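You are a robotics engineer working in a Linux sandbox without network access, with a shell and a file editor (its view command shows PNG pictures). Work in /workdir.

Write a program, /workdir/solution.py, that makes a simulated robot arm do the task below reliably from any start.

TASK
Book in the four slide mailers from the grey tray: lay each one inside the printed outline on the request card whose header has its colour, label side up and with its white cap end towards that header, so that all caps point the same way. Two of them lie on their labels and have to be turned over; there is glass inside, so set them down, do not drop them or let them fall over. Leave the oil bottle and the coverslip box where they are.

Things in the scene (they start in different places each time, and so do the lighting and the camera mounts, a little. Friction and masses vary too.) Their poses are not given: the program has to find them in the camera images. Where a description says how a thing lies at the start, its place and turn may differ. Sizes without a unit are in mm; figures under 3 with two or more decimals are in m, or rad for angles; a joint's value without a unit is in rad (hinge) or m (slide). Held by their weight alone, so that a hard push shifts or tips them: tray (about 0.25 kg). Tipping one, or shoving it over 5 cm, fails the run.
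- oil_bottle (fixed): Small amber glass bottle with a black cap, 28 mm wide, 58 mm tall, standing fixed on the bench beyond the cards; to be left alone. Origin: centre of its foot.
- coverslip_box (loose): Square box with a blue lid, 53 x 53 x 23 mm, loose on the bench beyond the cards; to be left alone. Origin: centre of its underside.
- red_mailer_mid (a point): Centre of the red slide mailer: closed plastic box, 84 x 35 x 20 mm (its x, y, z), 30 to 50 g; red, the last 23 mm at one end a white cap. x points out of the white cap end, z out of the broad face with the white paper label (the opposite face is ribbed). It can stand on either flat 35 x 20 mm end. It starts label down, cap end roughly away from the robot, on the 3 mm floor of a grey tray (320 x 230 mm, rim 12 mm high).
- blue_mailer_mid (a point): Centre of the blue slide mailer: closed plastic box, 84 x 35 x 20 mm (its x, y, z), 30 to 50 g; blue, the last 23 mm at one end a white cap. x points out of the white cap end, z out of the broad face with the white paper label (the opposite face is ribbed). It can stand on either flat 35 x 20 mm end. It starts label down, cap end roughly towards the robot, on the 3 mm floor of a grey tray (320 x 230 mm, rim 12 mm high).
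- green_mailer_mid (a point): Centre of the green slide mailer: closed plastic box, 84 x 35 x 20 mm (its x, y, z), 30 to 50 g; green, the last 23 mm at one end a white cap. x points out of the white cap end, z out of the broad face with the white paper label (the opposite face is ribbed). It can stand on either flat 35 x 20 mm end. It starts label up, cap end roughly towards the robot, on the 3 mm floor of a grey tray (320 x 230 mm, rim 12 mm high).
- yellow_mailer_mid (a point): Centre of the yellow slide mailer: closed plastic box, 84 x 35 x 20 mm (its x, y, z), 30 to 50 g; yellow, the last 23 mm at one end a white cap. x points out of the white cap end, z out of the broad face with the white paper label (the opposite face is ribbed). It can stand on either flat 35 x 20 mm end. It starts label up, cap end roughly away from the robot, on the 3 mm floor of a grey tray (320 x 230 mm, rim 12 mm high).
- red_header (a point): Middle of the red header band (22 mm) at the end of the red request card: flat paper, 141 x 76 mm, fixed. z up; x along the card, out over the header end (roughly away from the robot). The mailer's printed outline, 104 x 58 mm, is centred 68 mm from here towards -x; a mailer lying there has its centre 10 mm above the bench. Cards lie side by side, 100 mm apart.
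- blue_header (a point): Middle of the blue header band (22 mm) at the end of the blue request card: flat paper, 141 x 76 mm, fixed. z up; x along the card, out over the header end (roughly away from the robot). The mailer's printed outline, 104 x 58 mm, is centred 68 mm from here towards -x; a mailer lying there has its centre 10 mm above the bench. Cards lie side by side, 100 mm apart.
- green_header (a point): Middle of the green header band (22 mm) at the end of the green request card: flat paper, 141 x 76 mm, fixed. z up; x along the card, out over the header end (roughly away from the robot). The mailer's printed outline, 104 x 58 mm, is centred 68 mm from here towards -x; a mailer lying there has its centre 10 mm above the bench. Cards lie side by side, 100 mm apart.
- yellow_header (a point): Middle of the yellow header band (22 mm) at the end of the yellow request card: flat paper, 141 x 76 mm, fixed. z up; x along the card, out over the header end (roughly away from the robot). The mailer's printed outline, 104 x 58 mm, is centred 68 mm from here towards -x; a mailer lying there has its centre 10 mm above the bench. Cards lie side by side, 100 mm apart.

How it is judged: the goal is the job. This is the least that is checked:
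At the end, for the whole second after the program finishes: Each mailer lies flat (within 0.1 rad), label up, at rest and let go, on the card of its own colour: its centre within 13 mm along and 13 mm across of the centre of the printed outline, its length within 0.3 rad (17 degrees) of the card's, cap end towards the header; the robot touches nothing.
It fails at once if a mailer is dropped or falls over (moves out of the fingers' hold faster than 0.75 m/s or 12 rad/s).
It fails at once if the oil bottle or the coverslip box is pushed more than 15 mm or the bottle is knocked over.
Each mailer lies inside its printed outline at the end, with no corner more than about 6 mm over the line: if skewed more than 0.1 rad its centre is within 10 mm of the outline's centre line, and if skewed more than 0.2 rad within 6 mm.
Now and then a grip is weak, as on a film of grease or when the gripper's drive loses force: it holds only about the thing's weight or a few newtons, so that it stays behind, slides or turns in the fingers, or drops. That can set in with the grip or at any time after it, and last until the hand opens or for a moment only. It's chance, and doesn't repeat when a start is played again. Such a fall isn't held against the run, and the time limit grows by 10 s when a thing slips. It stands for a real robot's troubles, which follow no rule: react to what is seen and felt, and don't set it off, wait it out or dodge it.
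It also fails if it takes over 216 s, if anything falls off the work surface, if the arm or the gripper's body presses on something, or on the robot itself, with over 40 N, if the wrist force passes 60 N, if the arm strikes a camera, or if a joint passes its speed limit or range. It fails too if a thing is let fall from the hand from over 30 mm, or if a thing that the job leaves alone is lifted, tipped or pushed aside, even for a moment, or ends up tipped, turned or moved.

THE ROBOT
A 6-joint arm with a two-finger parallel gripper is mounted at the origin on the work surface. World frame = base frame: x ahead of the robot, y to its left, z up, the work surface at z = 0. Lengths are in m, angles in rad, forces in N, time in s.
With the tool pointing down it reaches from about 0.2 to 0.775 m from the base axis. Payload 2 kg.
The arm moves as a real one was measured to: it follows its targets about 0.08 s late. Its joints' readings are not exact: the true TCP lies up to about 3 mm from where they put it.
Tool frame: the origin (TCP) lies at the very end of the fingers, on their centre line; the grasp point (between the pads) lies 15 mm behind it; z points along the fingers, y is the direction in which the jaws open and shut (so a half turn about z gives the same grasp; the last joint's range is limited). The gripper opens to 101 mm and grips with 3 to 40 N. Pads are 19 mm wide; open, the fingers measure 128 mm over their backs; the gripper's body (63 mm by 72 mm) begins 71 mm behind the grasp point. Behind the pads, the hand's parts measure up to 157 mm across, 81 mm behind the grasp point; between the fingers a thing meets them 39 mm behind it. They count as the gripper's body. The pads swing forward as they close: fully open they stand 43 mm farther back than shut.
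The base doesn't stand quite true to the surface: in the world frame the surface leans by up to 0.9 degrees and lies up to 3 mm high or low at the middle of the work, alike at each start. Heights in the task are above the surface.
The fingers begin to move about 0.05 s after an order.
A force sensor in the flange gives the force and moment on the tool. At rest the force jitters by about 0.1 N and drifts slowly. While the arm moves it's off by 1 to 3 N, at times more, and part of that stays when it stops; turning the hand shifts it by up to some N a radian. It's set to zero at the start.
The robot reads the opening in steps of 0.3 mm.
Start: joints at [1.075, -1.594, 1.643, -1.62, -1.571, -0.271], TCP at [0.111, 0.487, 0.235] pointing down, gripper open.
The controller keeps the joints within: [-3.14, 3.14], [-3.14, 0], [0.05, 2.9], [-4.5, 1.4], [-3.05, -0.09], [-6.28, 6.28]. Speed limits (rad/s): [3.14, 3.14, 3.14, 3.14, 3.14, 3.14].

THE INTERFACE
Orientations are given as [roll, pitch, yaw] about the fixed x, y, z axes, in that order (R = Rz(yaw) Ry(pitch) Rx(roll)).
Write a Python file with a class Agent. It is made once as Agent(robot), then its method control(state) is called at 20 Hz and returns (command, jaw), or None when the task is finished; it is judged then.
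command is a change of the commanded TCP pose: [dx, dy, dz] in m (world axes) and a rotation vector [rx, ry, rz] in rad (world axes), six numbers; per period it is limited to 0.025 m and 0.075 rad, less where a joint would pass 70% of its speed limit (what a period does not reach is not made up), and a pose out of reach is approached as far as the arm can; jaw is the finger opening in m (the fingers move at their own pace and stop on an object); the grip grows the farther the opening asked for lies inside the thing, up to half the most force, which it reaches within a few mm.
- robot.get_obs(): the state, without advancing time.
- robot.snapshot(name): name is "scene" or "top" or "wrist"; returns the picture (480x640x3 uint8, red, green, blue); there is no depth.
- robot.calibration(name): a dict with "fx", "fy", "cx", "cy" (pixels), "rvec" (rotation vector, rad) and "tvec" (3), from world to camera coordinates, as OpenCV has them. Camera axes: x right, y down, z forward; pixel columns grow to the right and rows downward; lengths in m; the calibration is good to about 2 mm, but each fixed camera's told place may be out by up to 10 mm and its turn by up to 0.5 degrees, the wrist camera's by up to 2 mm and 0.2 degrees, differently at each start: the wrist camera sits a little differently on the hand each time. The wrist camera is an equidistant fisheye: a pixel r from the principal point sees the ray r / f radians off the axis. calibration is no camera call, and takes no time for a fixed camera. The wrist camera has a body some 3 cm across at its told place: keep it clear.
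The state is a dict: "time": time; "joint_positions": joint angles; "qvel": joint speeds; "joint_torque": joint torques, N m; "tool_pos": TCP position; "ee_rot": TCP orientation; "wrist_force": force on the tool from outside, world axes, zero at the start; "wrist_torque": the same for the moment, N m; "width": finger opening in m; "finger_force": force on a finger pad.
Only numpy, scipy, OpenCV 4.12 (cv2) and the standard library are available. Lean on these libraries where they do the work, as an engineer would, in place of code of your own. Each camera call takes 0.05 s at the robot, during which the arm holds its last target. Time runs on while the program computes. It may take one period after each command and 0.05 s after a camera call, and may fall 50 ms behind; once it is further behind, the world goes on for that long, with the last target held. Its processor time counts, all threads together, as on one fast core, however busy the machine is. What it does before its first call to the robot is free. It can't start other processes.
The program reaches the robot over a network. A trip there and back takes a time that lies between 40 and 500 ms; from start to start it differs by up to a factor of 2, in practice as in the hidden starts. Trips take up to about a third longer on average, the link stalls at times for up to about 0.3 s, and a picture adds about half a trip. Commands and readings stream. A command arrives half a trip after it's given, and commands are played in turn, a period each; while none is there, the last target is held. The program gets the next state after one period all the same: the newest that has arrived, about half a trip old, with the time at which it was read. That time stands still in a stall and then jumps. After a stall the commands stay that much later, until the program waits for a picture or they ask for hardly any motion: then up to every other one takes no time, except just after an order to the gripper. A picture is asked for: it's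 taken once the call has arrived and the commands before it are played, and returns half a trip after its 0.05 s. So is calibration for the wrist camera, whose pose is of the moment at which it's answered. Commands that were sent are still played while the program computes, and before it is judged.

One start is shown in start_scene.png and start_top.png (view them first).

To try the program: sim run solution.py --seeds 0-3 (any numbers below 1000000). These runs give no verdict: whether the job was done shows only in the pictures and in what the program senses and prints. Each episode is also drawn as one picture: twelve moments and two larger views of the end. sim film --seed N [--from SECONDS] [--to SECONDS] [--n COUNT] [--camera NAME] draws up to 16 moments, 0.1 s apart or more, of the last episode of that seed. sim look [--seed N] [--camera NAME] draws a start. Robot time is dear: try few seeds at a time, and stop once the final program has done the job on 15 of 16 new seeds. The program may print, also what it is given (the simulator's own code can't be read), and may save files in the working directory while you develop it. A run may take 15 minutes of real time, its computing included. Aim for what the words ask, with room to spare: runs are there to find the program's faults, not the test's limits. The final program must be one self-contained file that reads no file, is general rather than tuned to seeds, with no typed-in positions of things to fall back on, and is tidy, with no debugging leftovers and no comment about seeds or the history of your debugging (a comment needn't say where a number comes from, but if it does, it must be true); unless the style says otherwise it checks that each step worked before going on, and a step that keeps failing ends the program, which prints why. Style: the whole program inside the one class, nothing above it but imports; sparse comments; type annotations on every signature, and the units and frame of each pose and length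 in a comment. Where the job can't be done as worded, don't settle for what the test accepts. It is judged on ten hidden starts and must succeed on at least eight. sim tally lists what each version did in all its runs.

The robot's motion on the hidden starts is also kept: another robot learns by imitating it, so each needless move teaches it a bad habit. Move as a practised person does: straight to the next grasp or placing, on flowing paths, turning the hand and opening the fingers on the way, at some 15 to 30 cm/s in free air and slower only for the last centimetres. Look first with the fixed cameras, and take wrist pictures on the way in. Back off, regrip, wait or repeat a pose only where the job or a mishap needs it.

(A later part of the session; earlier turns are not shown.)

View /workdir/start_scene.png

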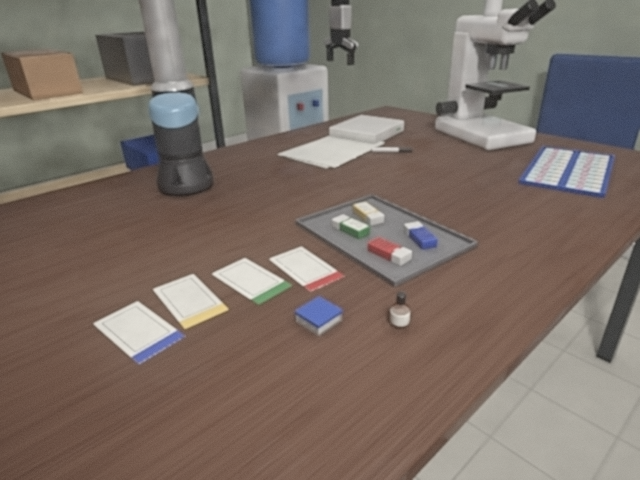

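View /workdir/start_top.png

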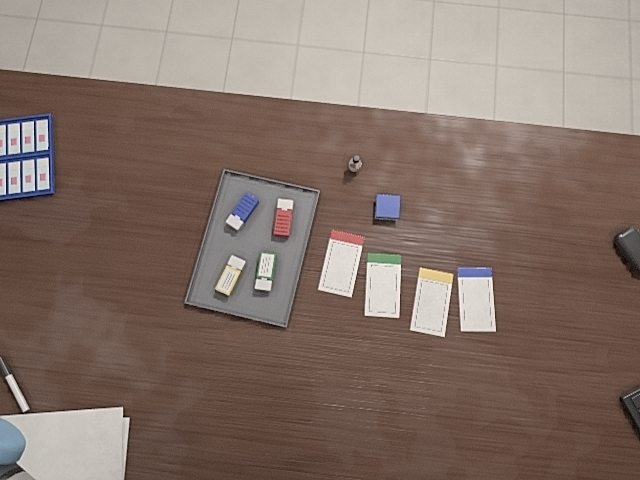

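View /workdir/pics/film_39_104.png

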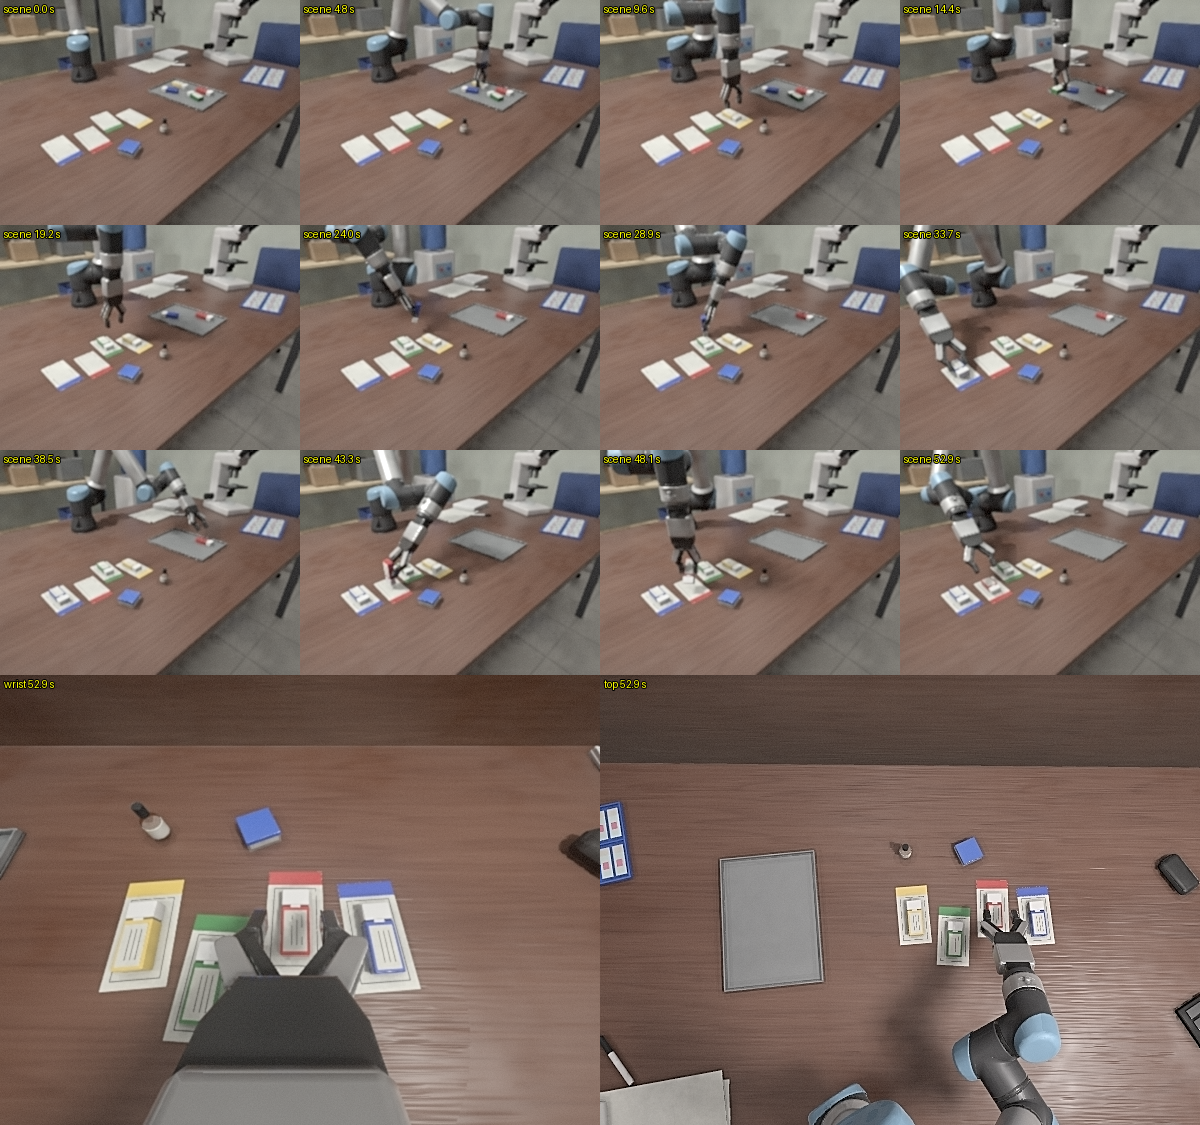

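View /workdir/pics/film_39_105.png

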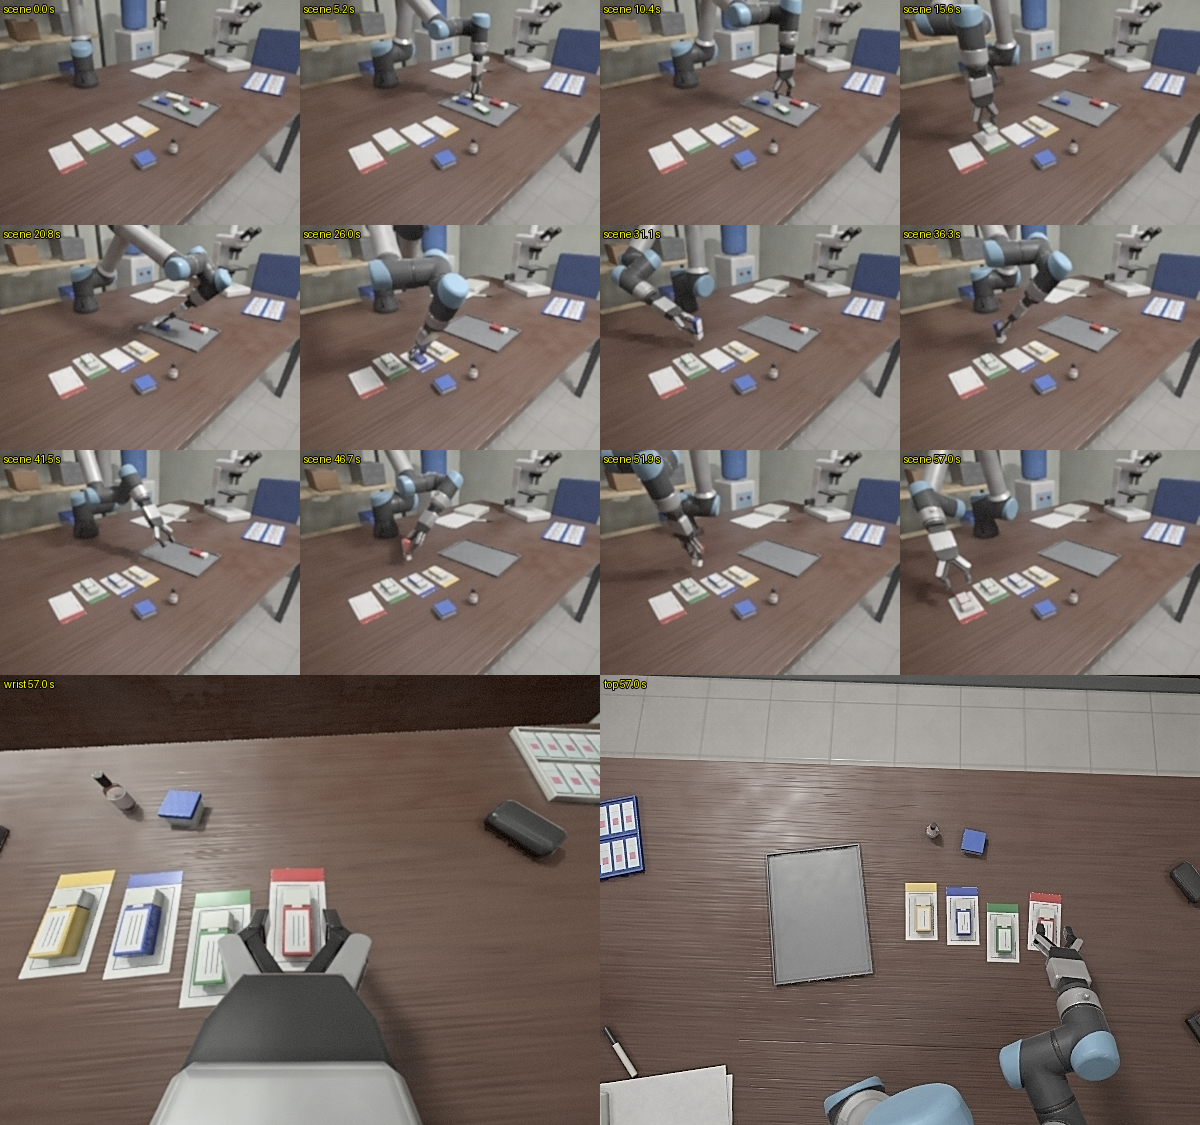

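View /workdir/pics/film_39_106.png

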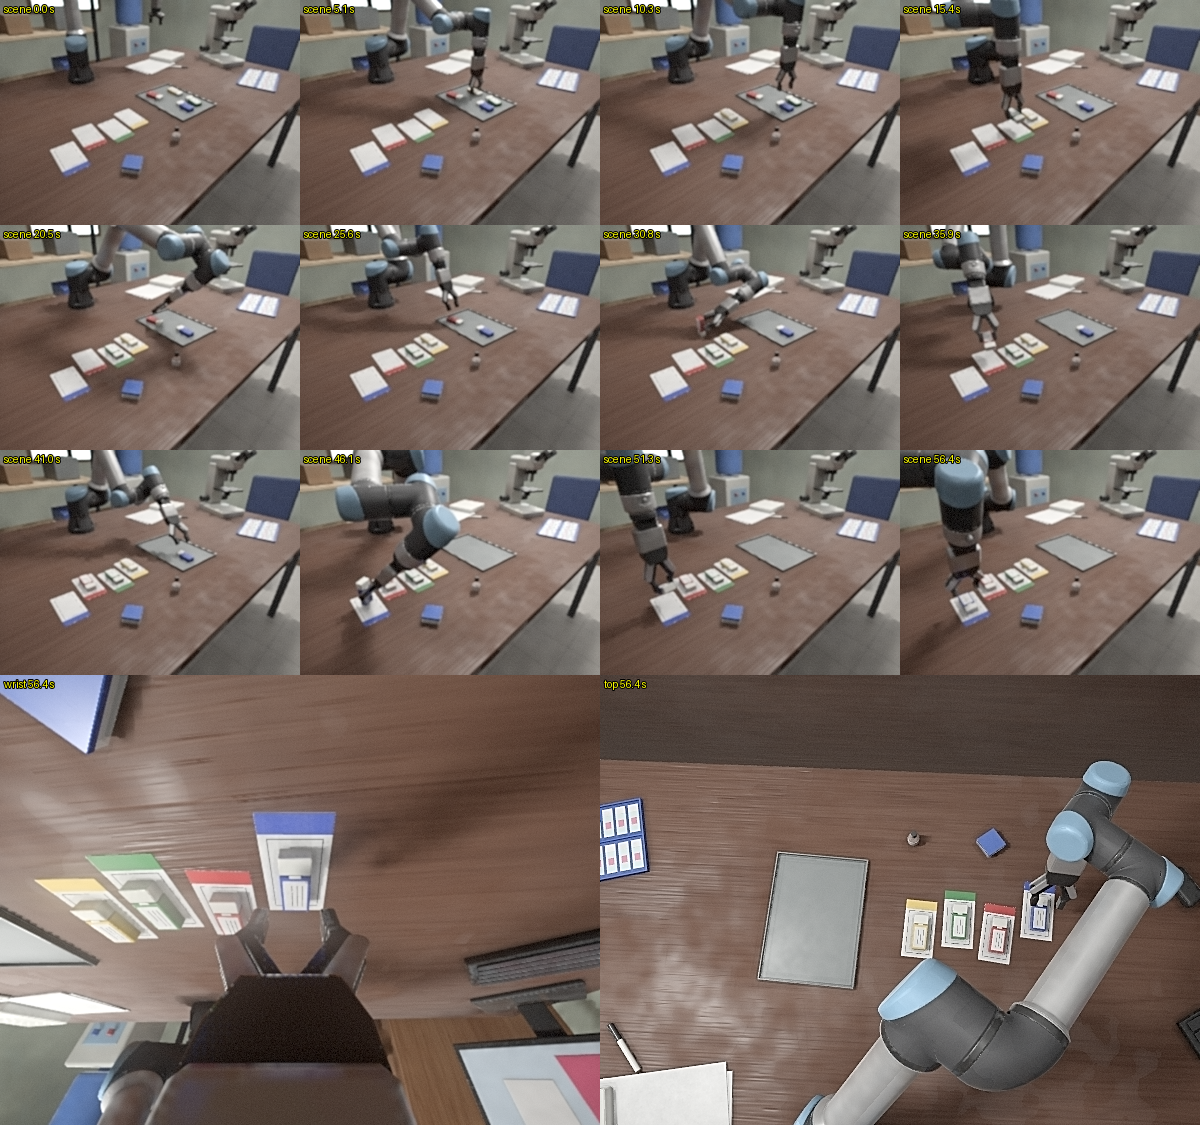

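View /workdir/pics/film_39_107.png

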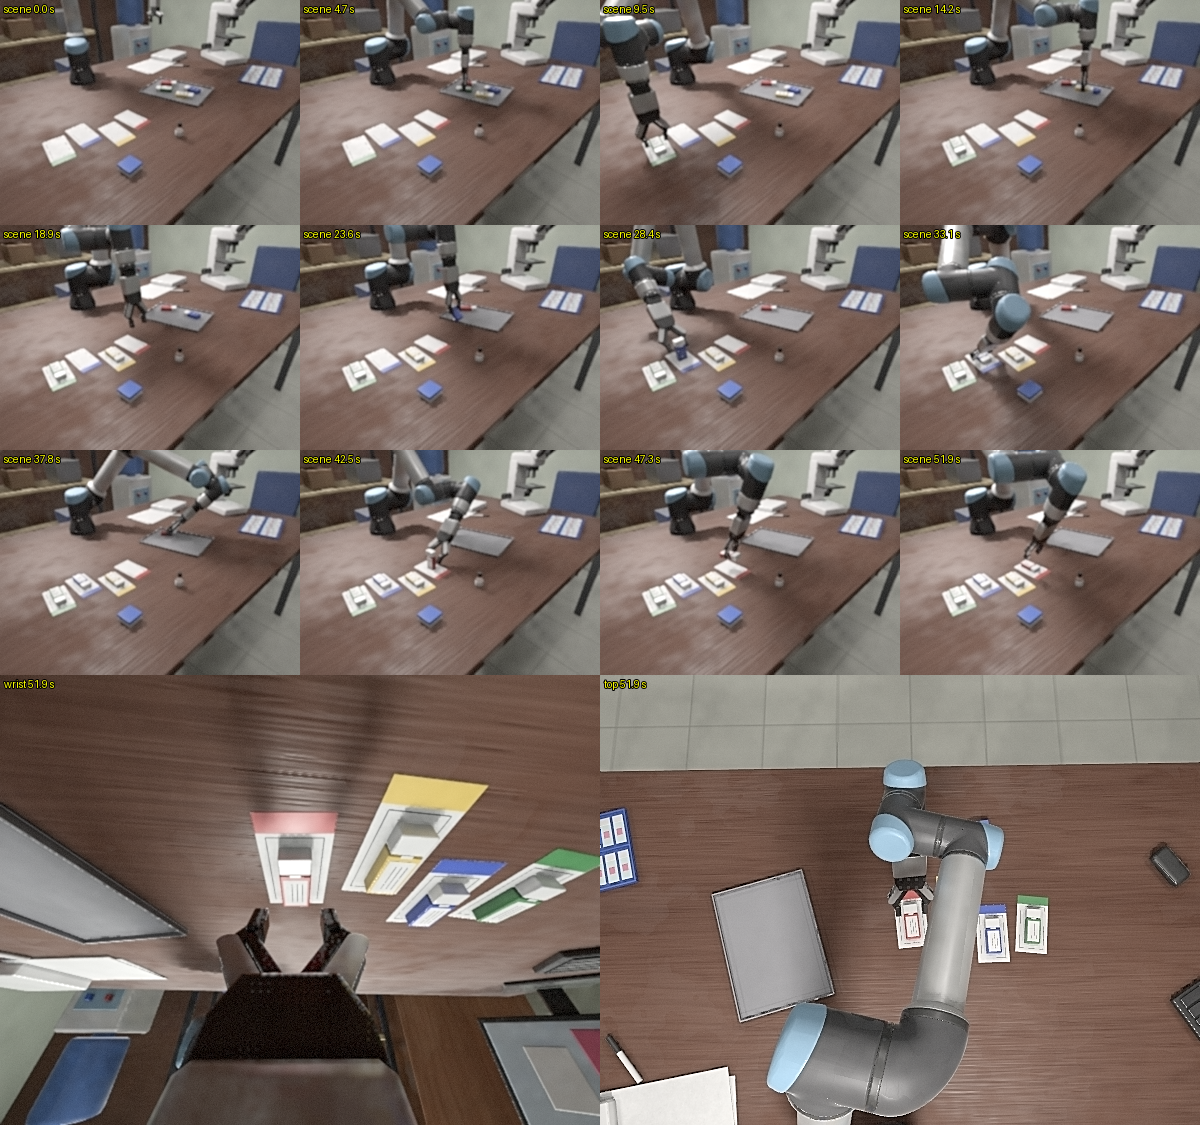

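```bash
cd /workdir && sim film --seed 104 --from 21.5 --to 28.5 --n 16 --camera wrist; sim film --seed 105 --from 20.5 --to 32.5 --n 16 --camera wrist; cat dev.sh wrap.py ev4.py ev3.py; ls data | tr '\n' ' '
```

```text
picture: /workdir/pics/part_7_104.png
picture: /workdir/pics/part_8_105.png
cat solution.py wrap.py $2 > dev.py; sim run dev.py --seeds $1

import pickle as _pk, time as _t, os as _os
_Base=Agent
class Agent(_Base):
    def __init__(s,robot):
        s.L=[];s.V=[];s.name='/workdir/data/run%d_%d'%(_t.time(),_os.getpid()); s.name='/workdir/data/r%d.pkl'%int(abs(robot.calibration('top')['tvec'][0])*1e6)
        super().__init__(robot); print(s.name); s.peak=0
    def say(s,*a):
        with np.printoptions(precision=1,suppress=True,linewidth=200): print('%.1f'%s.state['time'],*a)
    def _search(s,v,c,near):
        r=super()._search(v,c,near)
        s.say('  search',c,r,v['fisheye'],s.mailers[c][:3,3]*1e3,'up',s.mailers[c][2,:3].round(2).tolist())
        return r
    def _sight_tray(s,v):
        b=s.tray;super()._sight_tray(v)
        if s.tray is not b: s.say('  tray',(s.tray-b)[:3,3]*1e3,round(s.V[-1]['fits'][-1][2],2))
    def _sight_cards(s,v,c):
        b=dict(s.cards);n=len(s.V[-1]['fits']);super()._sight_cards(v,c)
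        if len(s.V[-1]['fits'])>n: s.say('    cards',*[(k[0],((s.cards[k]-b[k])[:3,3]*1e3).round(1).tolist()) for k in b if s.cards[k] is not b[k]],[round(f[2],2) for f in s.V[-1]['fits'][n:]])
    def _view(s,image,*a):
        v=super()._view(image,*a)
        s.V.append(dict(img=image,obs=s.state,hand=s.hand.copy(),mount=s.mount.copy(),fish=a[-1],held=s.held_width,tray=s.tray.copy(),mailers={k:x.copy() for k,x in s.mailers.items()},cards={k:x.copy() for k,x in s.cards.items()},bi=s.bench_info.copy(),bs=s.bench_sum.copy(),fits=[],la=s.lookalikes))
        return v
    def _fit(s,view,colour,start,axes,sig,reach):
        r=super()._fit(view,colour,start,axes,sig,reach); s.V[-1]['fits'].append((colour,r[0].copy(),r[1],start.copy()))
        return r
    def _plan(s,c):
        t=_t.process_time();r=super()._plan(c); s.pl=(c,np.r_[r[1][:3]*1e3,np.degrees(r[1][3:])].round(),'->',(r[2][:3,3]*1e3).round(),np.degrees(s._hand_of(r[2]@r[0],r[1][3])[3:]).round(),'%.2fs'%(_t.process_time()-t));return r
    def _grasp(s,c,g,p):
        s.say('grasp',*s.pl); r=yield from super()._grasp(c,g,p); return r
    def _sight(s,v,c):
        b=s.mailers[c].copy();r=super()._sight(v,c);m=s.mailers[c]
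        s.say('  sight',c,r,(m[:3,3]-b[:3,3])*1e3,np.degrees(Rotation.from_matrix(m[:3,:3]@b[:3,:3].T).as_rotvec()),[round(float(f[2]),2) for f in s.V[-1]['fits']],'oncard',(np.linalg.inv(s.cards[c])@m)[:3,3]*1e3 if s._booked(c) else '')
        return r
    def _sight_held(s,v,c,g):
        r=super()._sight_held(v,c,g);I=np.linalg.inv;f=s.V[-1]['fits'];s.V[-1]['grip']=g
        s.say('  held',r[1],(I(s.target)@f[0][1]-I(g))[:3,3]*1e3,'pitch %.1f'%np.degrees(Rotation.from_matrix((I(s.target)@f[0][1])[:3,:3]@g[:3,:3]).as_rotvec()[1]),[round(float(x[2]),2) for x in f],'w %.1f F %.1f'%(s.state['width']*1e3,s.state['finger_force']));return r
    def _set_down(s,c,g,goal):
        z=goal[2,3];n=len(s.L);r=yield from super()._set_down(c,g,goal);s.n0=n;s.dz=s.state['tool_pos'][2]-(goal@g)[2,3];s.ff=s.state['finger_force'];return r
    def _open(s,w):
        yield from super()._open(w)
        if not hasattr(s,'n0'): return
        f=np.array([l[0]['wrist_force'][2] for l in s.L[s.n0:]]);s.say('  down dz %.1f peak %.1f t %.1f'%(s.dz*1e3,f.max()-np.median(f),len(f)/20),'ff %.1f'%s.ff,'bench',np.linalg.solve(s.bench_info,s.bench_sum)*1e3)
        s.dump()
    def dump(s):
        if not _os.environ.get('ND') and DUMP: _pk.dump((s.L,s.V,s.top_lens,s.wrist_lens),open(s.name,'wb'))
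    def control(s,st):
        r=super().control(st); s.L.append((st,s.hand.copy(),s.jaw))
        if r is None:
            s.V.append(dict(img=s.robot.snapshot('top'),fish=False,fits=[],end=1)); _pk.dump((s.L,s.V,s.top_lens,s.wrist_lens),open(s.name,'wb'))
        return r
DUMP=True
from show import *
from scipy.spatial.transform import Rotation as R
I=np.linalg.inv;rng=np.random.default_rng(0);G=[];B=[]
for f in sorted(glob.glob('data/r*.pkl')):
    a,L,V=load(f)
    for i,r in enumerate(V):
        if not r['fish'] or not r['held'] or V[i-1].get('held') or ('r124' in f and i>16): continue
        c=r['fits'][0][0];v=setup(a,r);g=r['grip']
        for ang in (0,.25,-.25,-.4,.5,.8,-1.3):
            T=R.from_euler('y',ang).as_matrix();pad=np.array([0,0,-.012])
            e=a.target@a._pose(T,pad-T@pad)@I(g);e[2,3]+=rng.uniform(0,.008)*(ang!=0)
            p,s=a._fit(v,c,e,a.target[:3,:3],[.01,.003,.01,.005,.2,.005],9)
            pit=R.from_matrix(p[:3,:3]@e[:3,:3].T).magnitude();sh=(p-e)[:3,3];sh-=a.target[:3,1]*(sh@a.target[:3,1]);ray=e[:3,3]-v['eye'];ray/=np.linalg.norm(ray);ac=np.linalg.norm(np.cross(sh,ray))
            lk=a._match_mailer(v,c,p[None],.0015,reach=0.,cap_weight=0.)[0][0]
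            (B if ang else G).append([s,lk,pit,ac*1e3,np.linalg.norm(sh)*1e3,ang])
G=np.array(G);B=np.array(B);print(len(G),len(B));print(G[np.argsort(G[:,0]+G[:,1])[:10]]);print(G.max(0))
m=(B[:,2]<.13)&(B[:,3]<3)&(B[:,4]<9)&(B[:,0]>.45);print(B[m])
from show import *
I=np.linalg.inv;T=[];ims=[]
for f in sorted(glob.glob('data/r*.pkl')):
    a,L,V=load(f);a.robot=Fake(dict(top=V[0]['img']));a._survey();tray=a.tray.copy();cards=dict(a.cards);m0=dict(a.mailers)
    for i,r in enumerate(V):
        if not r['fish']: continue
        fs=[x for x in r['fits'] if x[0] not in ('white','grey')];c=fs[0][0]
        v=setup(a,r)
        if i==1:
            a.tray=tray;a.cards=cards;a.mailers=m0;a.rough=[tray,*cards.values(),*m0.values()];a._sight(v,c);b=a.tray.copy();a._sight_tray(v);print(f,'tray',(a.tray-b)[:3,3]*1e3,a._fit(v,'grey',a.tray,np.eye(3),[.005]*6,5)[1])
            im=r['img'][...,::-1].copy();draw(a,v,im);ims.append(im);a.rough=[]
        elif not r['held'] and len(fs)==1:
            p=fs[0][1];fl=np.diag([-1,-1,1,1.]);fl[0,3]=a.CAP_X-.042
            q,s=a._fit(v,c,p@fl,np.eye(3),[.002,.002,.002,.008,.008,.03],8);p,s0=a._fit(v,c,p,np.eye(3),[.002,.002,.002,.008,.008,.03],8);T.append((a._tab_contrast(v,c,p),a._tab_contrast(v,c,q),s0,s))
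            if T[-1][0]<.15 or T[-1][1]>.1 and s>.65 or s0<.65: print(f,i,c,np.round(T[-1],2),round(r['hand'][4],1))
cv2.imwrite('m.png',np.vstack([np.hstack(ims[i:i+3]) for i in range(0,9,3)]))
p1799212926638.pkl p1799212926708.pkl p1799212927290.pkl p1799212927360.pkl p1799212931938.pkl p1799212932725.pkl p1799212932760.pkl p1799212932808.pkl q.pkl r10299.pkl r124.pkl r21341.pkl r22530.pkl r30559.pkl r35625.pkl r37953.pkl r38710.pkl r4254.pkl r43109.pkl r45431.pkl r49386.pkl r59925.pkl
```

View /workdir/pics/part_7_104.png

View /workdir/pics/part_8_105.png

```bash
cd /workdir && cat show.py show3.py ev2.py
```

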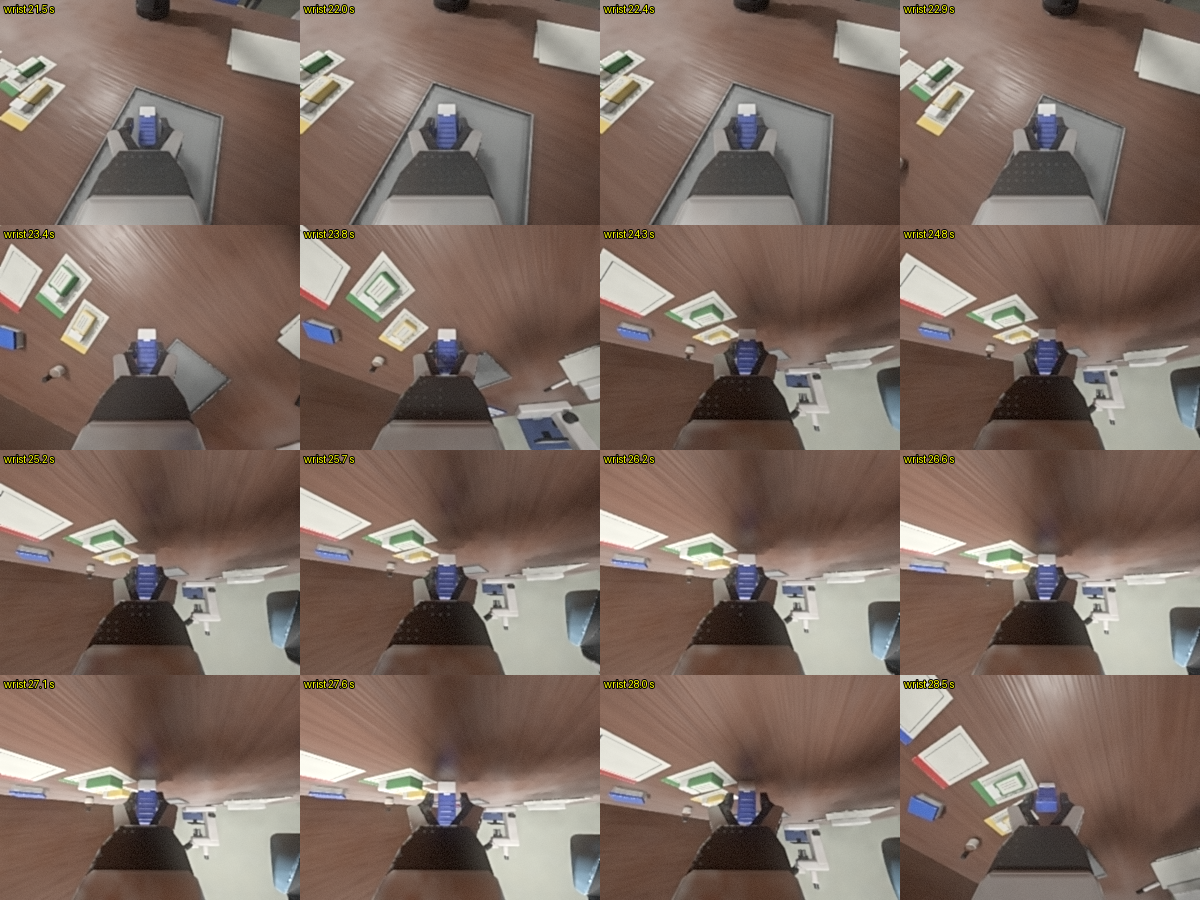

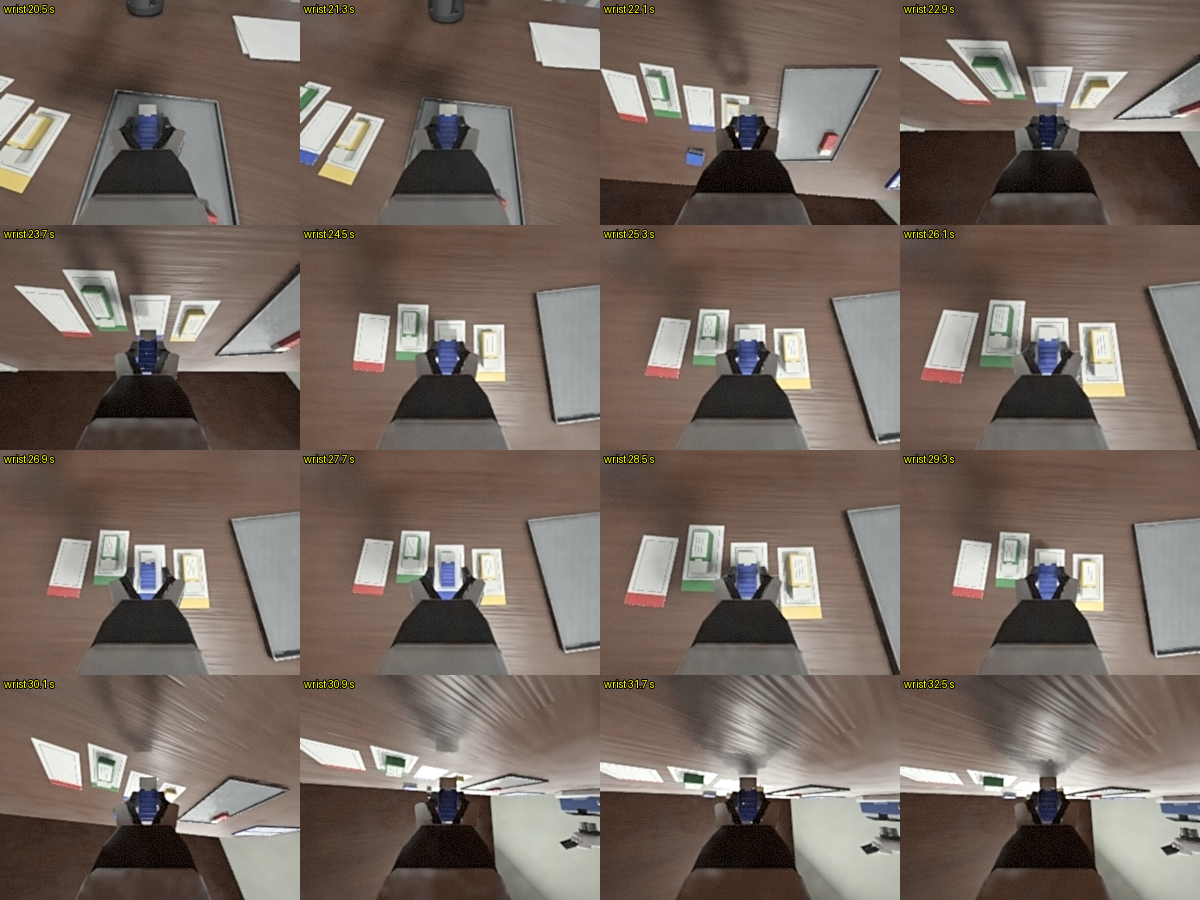

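```text
import sys
from off import *
def load(f):
    L,V,tl,wl=pickle.load(open(f,'rb'));a=Agent(Fake(D[0]));a.top_lens=tl;a.wrist_lens=wl;return a,L,V
def setup(a,r):
    a.robot=Fake(dict(obs=r['obs'],wrist=r['img'],top=r['img']));a.hand=r['hand'];a.target=a._tool_of(a.hand);a.mount=r['mount'].copy();a.held_width=r['held'];a.tray=r['tray'];a.mailers={k:x.copy() for k,x in r['mailers'].items()};a.cards=dict(r['cards']);a.bench_info=r['bi'].copy();a.bench_sum=r['bs'].copy();a.state=r['obs']
    return a._wrist_view() if r['fish'] else a._top_view()
if __name__=='__main__':
    a,L,V=load(sys.argv[1]);ims=[];k=float(sys.argv[2]);idx=[int(x) for x in sys.argv[3:]] or [i for i,r in enumerate(V) if r['fish']]
    for i in idx:
        r=V[i];v=setup(a,r)
        for c,p,s,_ in r['fits']:
            if c=='white': a.cards[min(a.cards,key=lambda k:np.linalg.norm(a.cards[k]-p))]=p
            elif c=='grey': a.tray=p
            else: a.mailers[c]=p
        im=r['img'][...,::-1].copy();im=cv2.resize(im,None,fx=k,fy=k,interpolation=cv2.INTER_CUBIC);draw(a,v,im,k)
        im=im[int(110*k):int(390*k),int(190*k):int(430*k)].copy();cv2.putText(im,'%d t%.1f'%(i,r['obs']['time']),(5,20),0,.6,(0,255,0),2);ims.append(im)
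    n=int(1950/ims[0].shape[1]);ims+=[0*ims[0]]*(-len(ims)%n)
    cv2.imwrite('m.png',np.vstack([np.hstack(ims[i:i+n]) for i in range(0,len(ims),n)]))
from show import *
def raw(f,t,k=2):
    a,L,V=load(f'data/{f}.pkl');r=min([r for r in V if r['fish']],key=lambda r:abs(r['obs']['time']-t));v=setup(a,r)
    im=cv2.resize(r['img'][...,::-1],None,fx=k,fy=k,interpolation=cv2.INTER_CUBIC);a.mailers={};draw(a,v,im,k)
    im=im[120*k:390*k,190*k:430*k].copy();cv2.putText(im,'%s %.1f'%(f,t),(5,20),0,.6,(0,255,0),2);return im
x=sys.argv[1:];ims=[];f=None
for w in x:
    if w[0]=='r': f=w
    else: ims.append(raw(f,float(w)))
ims+=[0*ims[0]]*(-len(ims)%4)
cv2.imwrite('m.png',np.vstack([np.hstack(ims[i:i+4]) for i in range(0,len(ims),4)]))
from show import *
from scipy.spatial.transform import Rotation as R
I=np.linalg.inv;rng=np.random.default_rng(0);bad=n=0;marg=[];ns=bs=0
for f in sorted(glob.glob('data/r*.pkl')):
    a,L,V=load(f);a.robot=Fake(dict(top=V[0]['img']));a._survey()
    for i,r in enumerate(V):
        if not r['fish']: continue
        fs=[x for x in r['fits'] if x[0] not in ('white','grey')]
        if not fs: continue
        c=fs[0][0]
        if r['held']:
            for ang in (0,.25,-.4,.8,-1.3):
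                v=setup(a,r);g=r['grip'];T=R.from_euler('y',ang).as_matrix();pad=np.array([0,0,-.012])
                wrong=I(a._pose(T,pad-T@pad+rng.uniform(-1,1,3)*[.008,0,.005]*(ang!=0))@I(g))
                g2,sl=a._sight_held(v,c,wrong);d=I(g2)[:3,3]-I(g)[:3,3];pe=np.degrees(R.from_matrix(g2[:3,:3].T@g[:3,:3]).magnitude());n+=1
                if pe>6 or np.linalg.norm(d)>.007 or (ang==0 and sl): bad+=1;print('held',f,i,c,ang,sl,round(pe),(d*1e3).round(),round(r['hand'][4],1))
        else:
            v=setup(a,r);p=[x for x in fs if x[0]==c][-1][1]
            if len(fs)>1: p=fs[0][1]
            flips=a._pose(np.array([np.diag(d) for d in ((1,1,1),(1,-1,-1),(-1,-1,1),(-1,1,-1))]),np.zeros(3));flips[2:,0,3]=a.CAP_X-.042
            for k,fl in enumerate(flips[:4 if a._up_axis(p) else 2]):
                ok=a._refine(v,c,(p@fl)[None])
                if not ok or np.abs(a.mailers[c]-p).max()>.1: print('refine',f,i,c,k,ok,round(r['hand'][4],1),np.diag(I(p)@a.mailers[c]).round(2))
            if abs(r['hand'][4])<.1:
                ok=a._search(v,c,p[:2,3]);ns+=1
                if not ok or np.abs(a.mailers[c]-p).max()>.1: bs+=1;print('search',f,i,c,ok,a.mailers[c][:3,3]-p[:3,3],a.mailers[c][2,:3])
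    if V[-1].get('end'):
        r=V[-2];setup(a,r);a.robot=Fake(dict(top=V[-1]['img']));v=a._top_view();out=[]
        a.top_offset*=0
        for c in a.COLOURS:
            a.cards[c]=a._fit(v,'white',a.cards[c],np.eye(3),[.01,.01,.0005,.001,.001,.1],8)[0]
        for c in a.COLOURS:
            ok=a._search(v,c,a.cards[c][:2,3]+.05)
            q=I(a.cards[c])@a.mailers[c];out.append((c,ok,(q[:2,3]*1e3).round().tolist(),np.diag(q)[:3].round().tolist()))
        print(f,out)
print(bad,n,bs,ns)
```

```bash
cd /workdir && sh dev.sh 102-104 | grep -E "seed|held|pkl|mailer|down"
```

```text
seed 102: ran (50.97 s, 0.56 s of it while the program computed)
    /workdir/data/r3706.pkl
    8.5   held False [-1.2  0.9  1.4] pitch 0.2 [0.75] w 34.4 F 20.2
    10.1   down dz 0.4 peak 4.8 t 1.2 ff 7.7 bench [-1.8 -0.8  1. ]
    17.0   held False [-0.2 -0.   1.4] pitch -0.5 [0.94] w 34.4 F 14.7
    18.8   down dz -0.5 peak 15.0 t 1.4 ff 7.6 bench [-2.  -1.4  1. ]
    25.2   held False [-0.4 -0.   1.6] pitch -0.1 [0.92] w 34.4 F 21.5
    26.4   down dz 0.3 peak 14.8 t 1.2 ff 7.9 bench [-2.7  0.4 -1.2]
    32.0   held False [-0.7  0.3  1.7] pitch -3.9 [0.95] w 34.1 F 20.5
    33.4   down dz 2.3 peak 11.6 t 1.1 ff 6.6 bench [-2.5 -0.1 -0.9]
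    39.3   held False [-0.5 -0.1  1.8] pitch 1.9 [0.95] w 34.1 F 21.3
    41.1   down dz -2.8 peak 13.3 t 1.9 ff 7.0 bench [-2.9  1.5 -2.6]
    46.4   held False [ 0.3  0.2 -0.9] pitch -1.0 [0.75] w 34.4 F 21.8
    48.4   down dz -2.9 peak 12.4 t 1.7 ff 8.0 bench [-3.2  3.  -2.4]
    All four mailers are booked in
seed 103: ran (49.42 s, 0.38 s of it while the program computed)
    /workdir/data/r2429.pkl
    7.8   held False [-0.3  2.   2.3] pitch -0.2 [0.89] w 34.4 F 19.5
    9.2   down dz 0.6 peak 8.2 t 1.1 ff 7.4 bench [-1.1 -0.4 -1.4]
    16.0   held False [-0.4 -0.   0.3] pitch 0.2 [0.92] w 34.4 F 20.0
    17.8   down dz -1.0 peak 14.3 t 1.4 ff 7.5 bench [-1.3 -1.8 -1.8]
    24.6   held False [ 1.3 -0.  -1.4] pitch 0.5 [0.96] w 34.4 F 18.8
    26.4   down dz -3.1 peak 13.6 t 1.8 ff 7.5 bench [-1.8  0.7 -2.7]
    31.2   held False [0.1 0.2 0.1] pitch -2.7 [0.95] w 34.1 F 19.0
    32.6   down dz 1.9 peak 11.3 t 1.1 ff 6.3 bench [-1.7  1.4 -2.6]
    38.8   held False [ 1.1  0.  -1.4] pitch 0.9 [0.9] w 34.4 F 18.4
    40.6   down dz -2.8 peak 13.9 t 1.8 ff 7.6 bench [-2.3  6.3 -3.3]
    45.6   held False [ 0.2 -0.   0.7] pitch -0.2 [0.93] w 34.1 F 19.2
    46.9   down dz 2.2 peak 12.9 t 1.0 ff 6.2 bench [-2.2  6.7 -3.9]
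    All four mailers are booked in
seed 104: ran (65.0 s, 1.33 s of it while the program computed)
    /workdir/data/r21763.pkl
    The yellow mailer slipped out of the fingers; looking for it
    12.3   held False [-0.9  0.9  1.2] pitch -0.8 [0.86] w 34.4 F 19.6
    14.2   down dz -0.9 peak 15.1 t 1.5 ff 7.5 bench [-1.6  0.2 -3.4]
    26.2   held False [ 0.5 -0.3 -0.6] pitch 0.5 [0.98] w 34.4 F 19.9
    28.1   down dz -1.5 peak 13.2 t 1.6 ff 7.6 bench [-1.7  1.2 -3.4]
    34.4   held True [-2.4  0.1  3. ] pitch 9.5 [0.9, 0.9] w 34.4 F 18.4
    The blue mailer has shifted in the fingers
    35.4   held True [ 0.6 -0.3 -0.1] pitch -8.5 [0.95, 0.95] w 34.4 F 18.4
    The blue mailer has shifted in the fingers
    36.4   held False [-0.2 -0.2  0.9] pitch 3.1 [0.91] w 34.4 F 18.4
    38.3   down dz -4.0 peak 14.3 t 1.9 ff 7.1 bench [-2.1  5.3 -2.2]
    43.8   held False [0.2 0.2 0.2] pitch -0.3 [0.85] w 34.4 F 19.5
    45.9   down dz -1.5 peak 9.9 t 1.6 ff 7.5 bench [-2.1  5.1 -1.9]
    54.3   held False [ 1.1 -0.5  1.9] pitch 3.0 [0.5] w 34.4 F 21.4
    55.9   down dz -0.2 peak 15.2 t 1.5 ff 7.7 bench [-2.2  3.5 -3. ]
    61.1   held False [-0.2  0.2  0.7] pitch -0.6 [0.97] w 34.1 F 18.5
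    62.6   down dz 2.0 peak 13.2 t 1.1 ff 6.2 bench [-2.1  4.2 -3.3]
    All four mailers are booked in
seed 102 drawn, picture: /workdir/pics/film_42_102.png
seed 103 drawn, picture: /workdir/pics/film_42_103.png
seed 104 drawn, picture: /workdir/pics/film_42_104.png
```

```bash
cd /workdir && cat > ev5.py <<'EOF'
from show import *
from scipy.spatial.transform import Rotation as R
np.set_printoptions(precision=2,suppress=True,linewidth=200)
I=np.linalg.inv;rng=np.random.default_rng(0);G=[];B=[];ims=[]
for f in sorted(glob.glob('data/r*.pkl')):
    a,L,V=load(f);g0=None
    for i,r in enumerate(V):
        if not r['fish'] or not r['held'] or 'grip' not in r or ('r124' in f and i>16): continue
        if not V[i-1].get('held'): g=r['grip']
        elif 'r21763' not in f: continue
        c=r['fits'][0][0];v=setup(a,r)
        for ang in (0,.15,-.15,.25,-.25,-.4,.5):
            T=R.from_euler('y',ang).as_matrix();pad=np.array([0,0,-.012])
            e=a.target@a._pose(T,pad-T@pad)@I(g)
            p,s=a._fit(v,c,e,a.target[:3,:3],[.01,.003,.01,.005,.2,.005],9)
            q,s2=a._fit(v,c,e,a.target[:3,:3],[.0007,.003,.0007,.005,.015,.005],9)
            pit=R.from_matrix(p[:3,:3]@e[:3,:3].T).magnitude();pit2=R.from_matrix(q[:3,:3]@e[:3,:3].T).magnitude()
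            row=[s,s2,pit,pit2,np.linalg.norm((q-e)[:3,3])*1e3,ang]
            (B if ang else G).append(row)
            if not ang and (pit>.06 or s-s2>.05):
                print(f,i,c,np.array(row))
                for P in (p,q):
                    k=4;im=cv2.resize(r['img'][...,::-1],None,fx=k,fy=k,interpolation=cv2.INTER_CUBIC);a.mailers={c:P};draw(a,v,im,k);ims.append(im[205*k:335*k,275*k:350*k])
G=np.array(G);B=np.array(B);print(len(G),G.max(0),(G[:,0]-G[:,1]).max())
for ang in (.15,.25,.4,.5):
    b=B[np.abs(B[:,5])==ang];print(ang,'free pitch>.13',(b[:,2]>.13).mean(),[(t,((b[:,2]>.13)&(b[:,0]-b[:,1]>t)).mean().round(2)) for t in (.05,.1,.15)])
ims=ims[:12];ims+=[0*ims[0]]*(-len(ims)%6)
cv2.imwrite('m.png',np.vstack([np.hstack(ims[i:i+6]) for i in range(0,len(ims),6)]))
EOF
python ev5.py
```

```text
data/r124.pkl 4 green [0.94 0.88 0.03 0.01 0.54 0.  ]
data/r21341.pkl 2 yellow [0.13 0.   0.05 0.   4.87 0.  ]
data/r21341.pkl 12 green [0.64 0.3  0.23 0.01 1.27 0.  ]
data/r21341.pkl 20 green [0.97 0.9  0.02 0.01 0.6  0.  ]
data/r21763.pkl 10 blue [0.9  0.9  0.17 0.   0.2  0.  ]
data/r22530.pkl 8 blue [0.78 0.7  0.07 0.   0.33 0.  ]
data/r35625.pkl 4 green [0.92 0.87 0.03 0.02 1.16 0.  ]
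data/r35625.pkl 9 yellow [0.94 0.87 0.04 0.02 0.55 0.  ]
data/r35625.pkl 21 red [0.75 0.65 0.25 0.   0.75 0.  ]
data/r3706.pkl 10 red [0.95 0.95 0.07 0.   0.84 0.  ]
data/r37953.pkl 22 red [0.17 0.19 0.08 0.   0.46 0.  ]
data/r4254.pkl 12 yellow [0.96 0.76 0.22 0.   0.46 0.  ]
data/r43109.pkl 8 red [0.83 0.77 0.03 0.02 0.18 0.  ]
data/r43109.pkl 15 blue [0.75 0.7  0.01 0.01 0.2  0.  ]
data/r45431.pkl 15 blue [0.95 0.95 0.08 0.01 0.53 0.  ]
data/r45431.pkl 17 blue [0.85 0.7  0.03 0.02 0.57 0.  ]
data/r59925.pkl 8 red [0.5  0.5  0.06 0.01 0.36 0.  ]
data/r59925.pkl 13 blue [0.95 0.9  0.08 0.01 0.87 0.  ]
105 [0.99 0.99 0.25 0.03 4.87 0.  ] 0.3454947484798231
0.15 free pitch>.13 0.7476190476190476 [(0.05, np.float64(0.74)), (0.1, np.float64(0.72)), (0.15, np.float64(0.7))]
0.25 free pitch>.13 0.7523809523809524 [(0.05, np.float64(0.71)), (0.1, np.float64(0.68)), (0.15, np.float64(0.66))]
0.4 free pitch>.13 0.6761904761904762 [(0.05, np.float64(0.63)), (0.1, np.float64(0.58)), (0.15, np.float64(0.56))]
0.5 free pitch>.13 0.7523809523809524 [(0.05, np.float64(0.72)), (0.1, np.float64(0.7)), (0.15, np.float64(0.68))]
```

View /workdir/m.png

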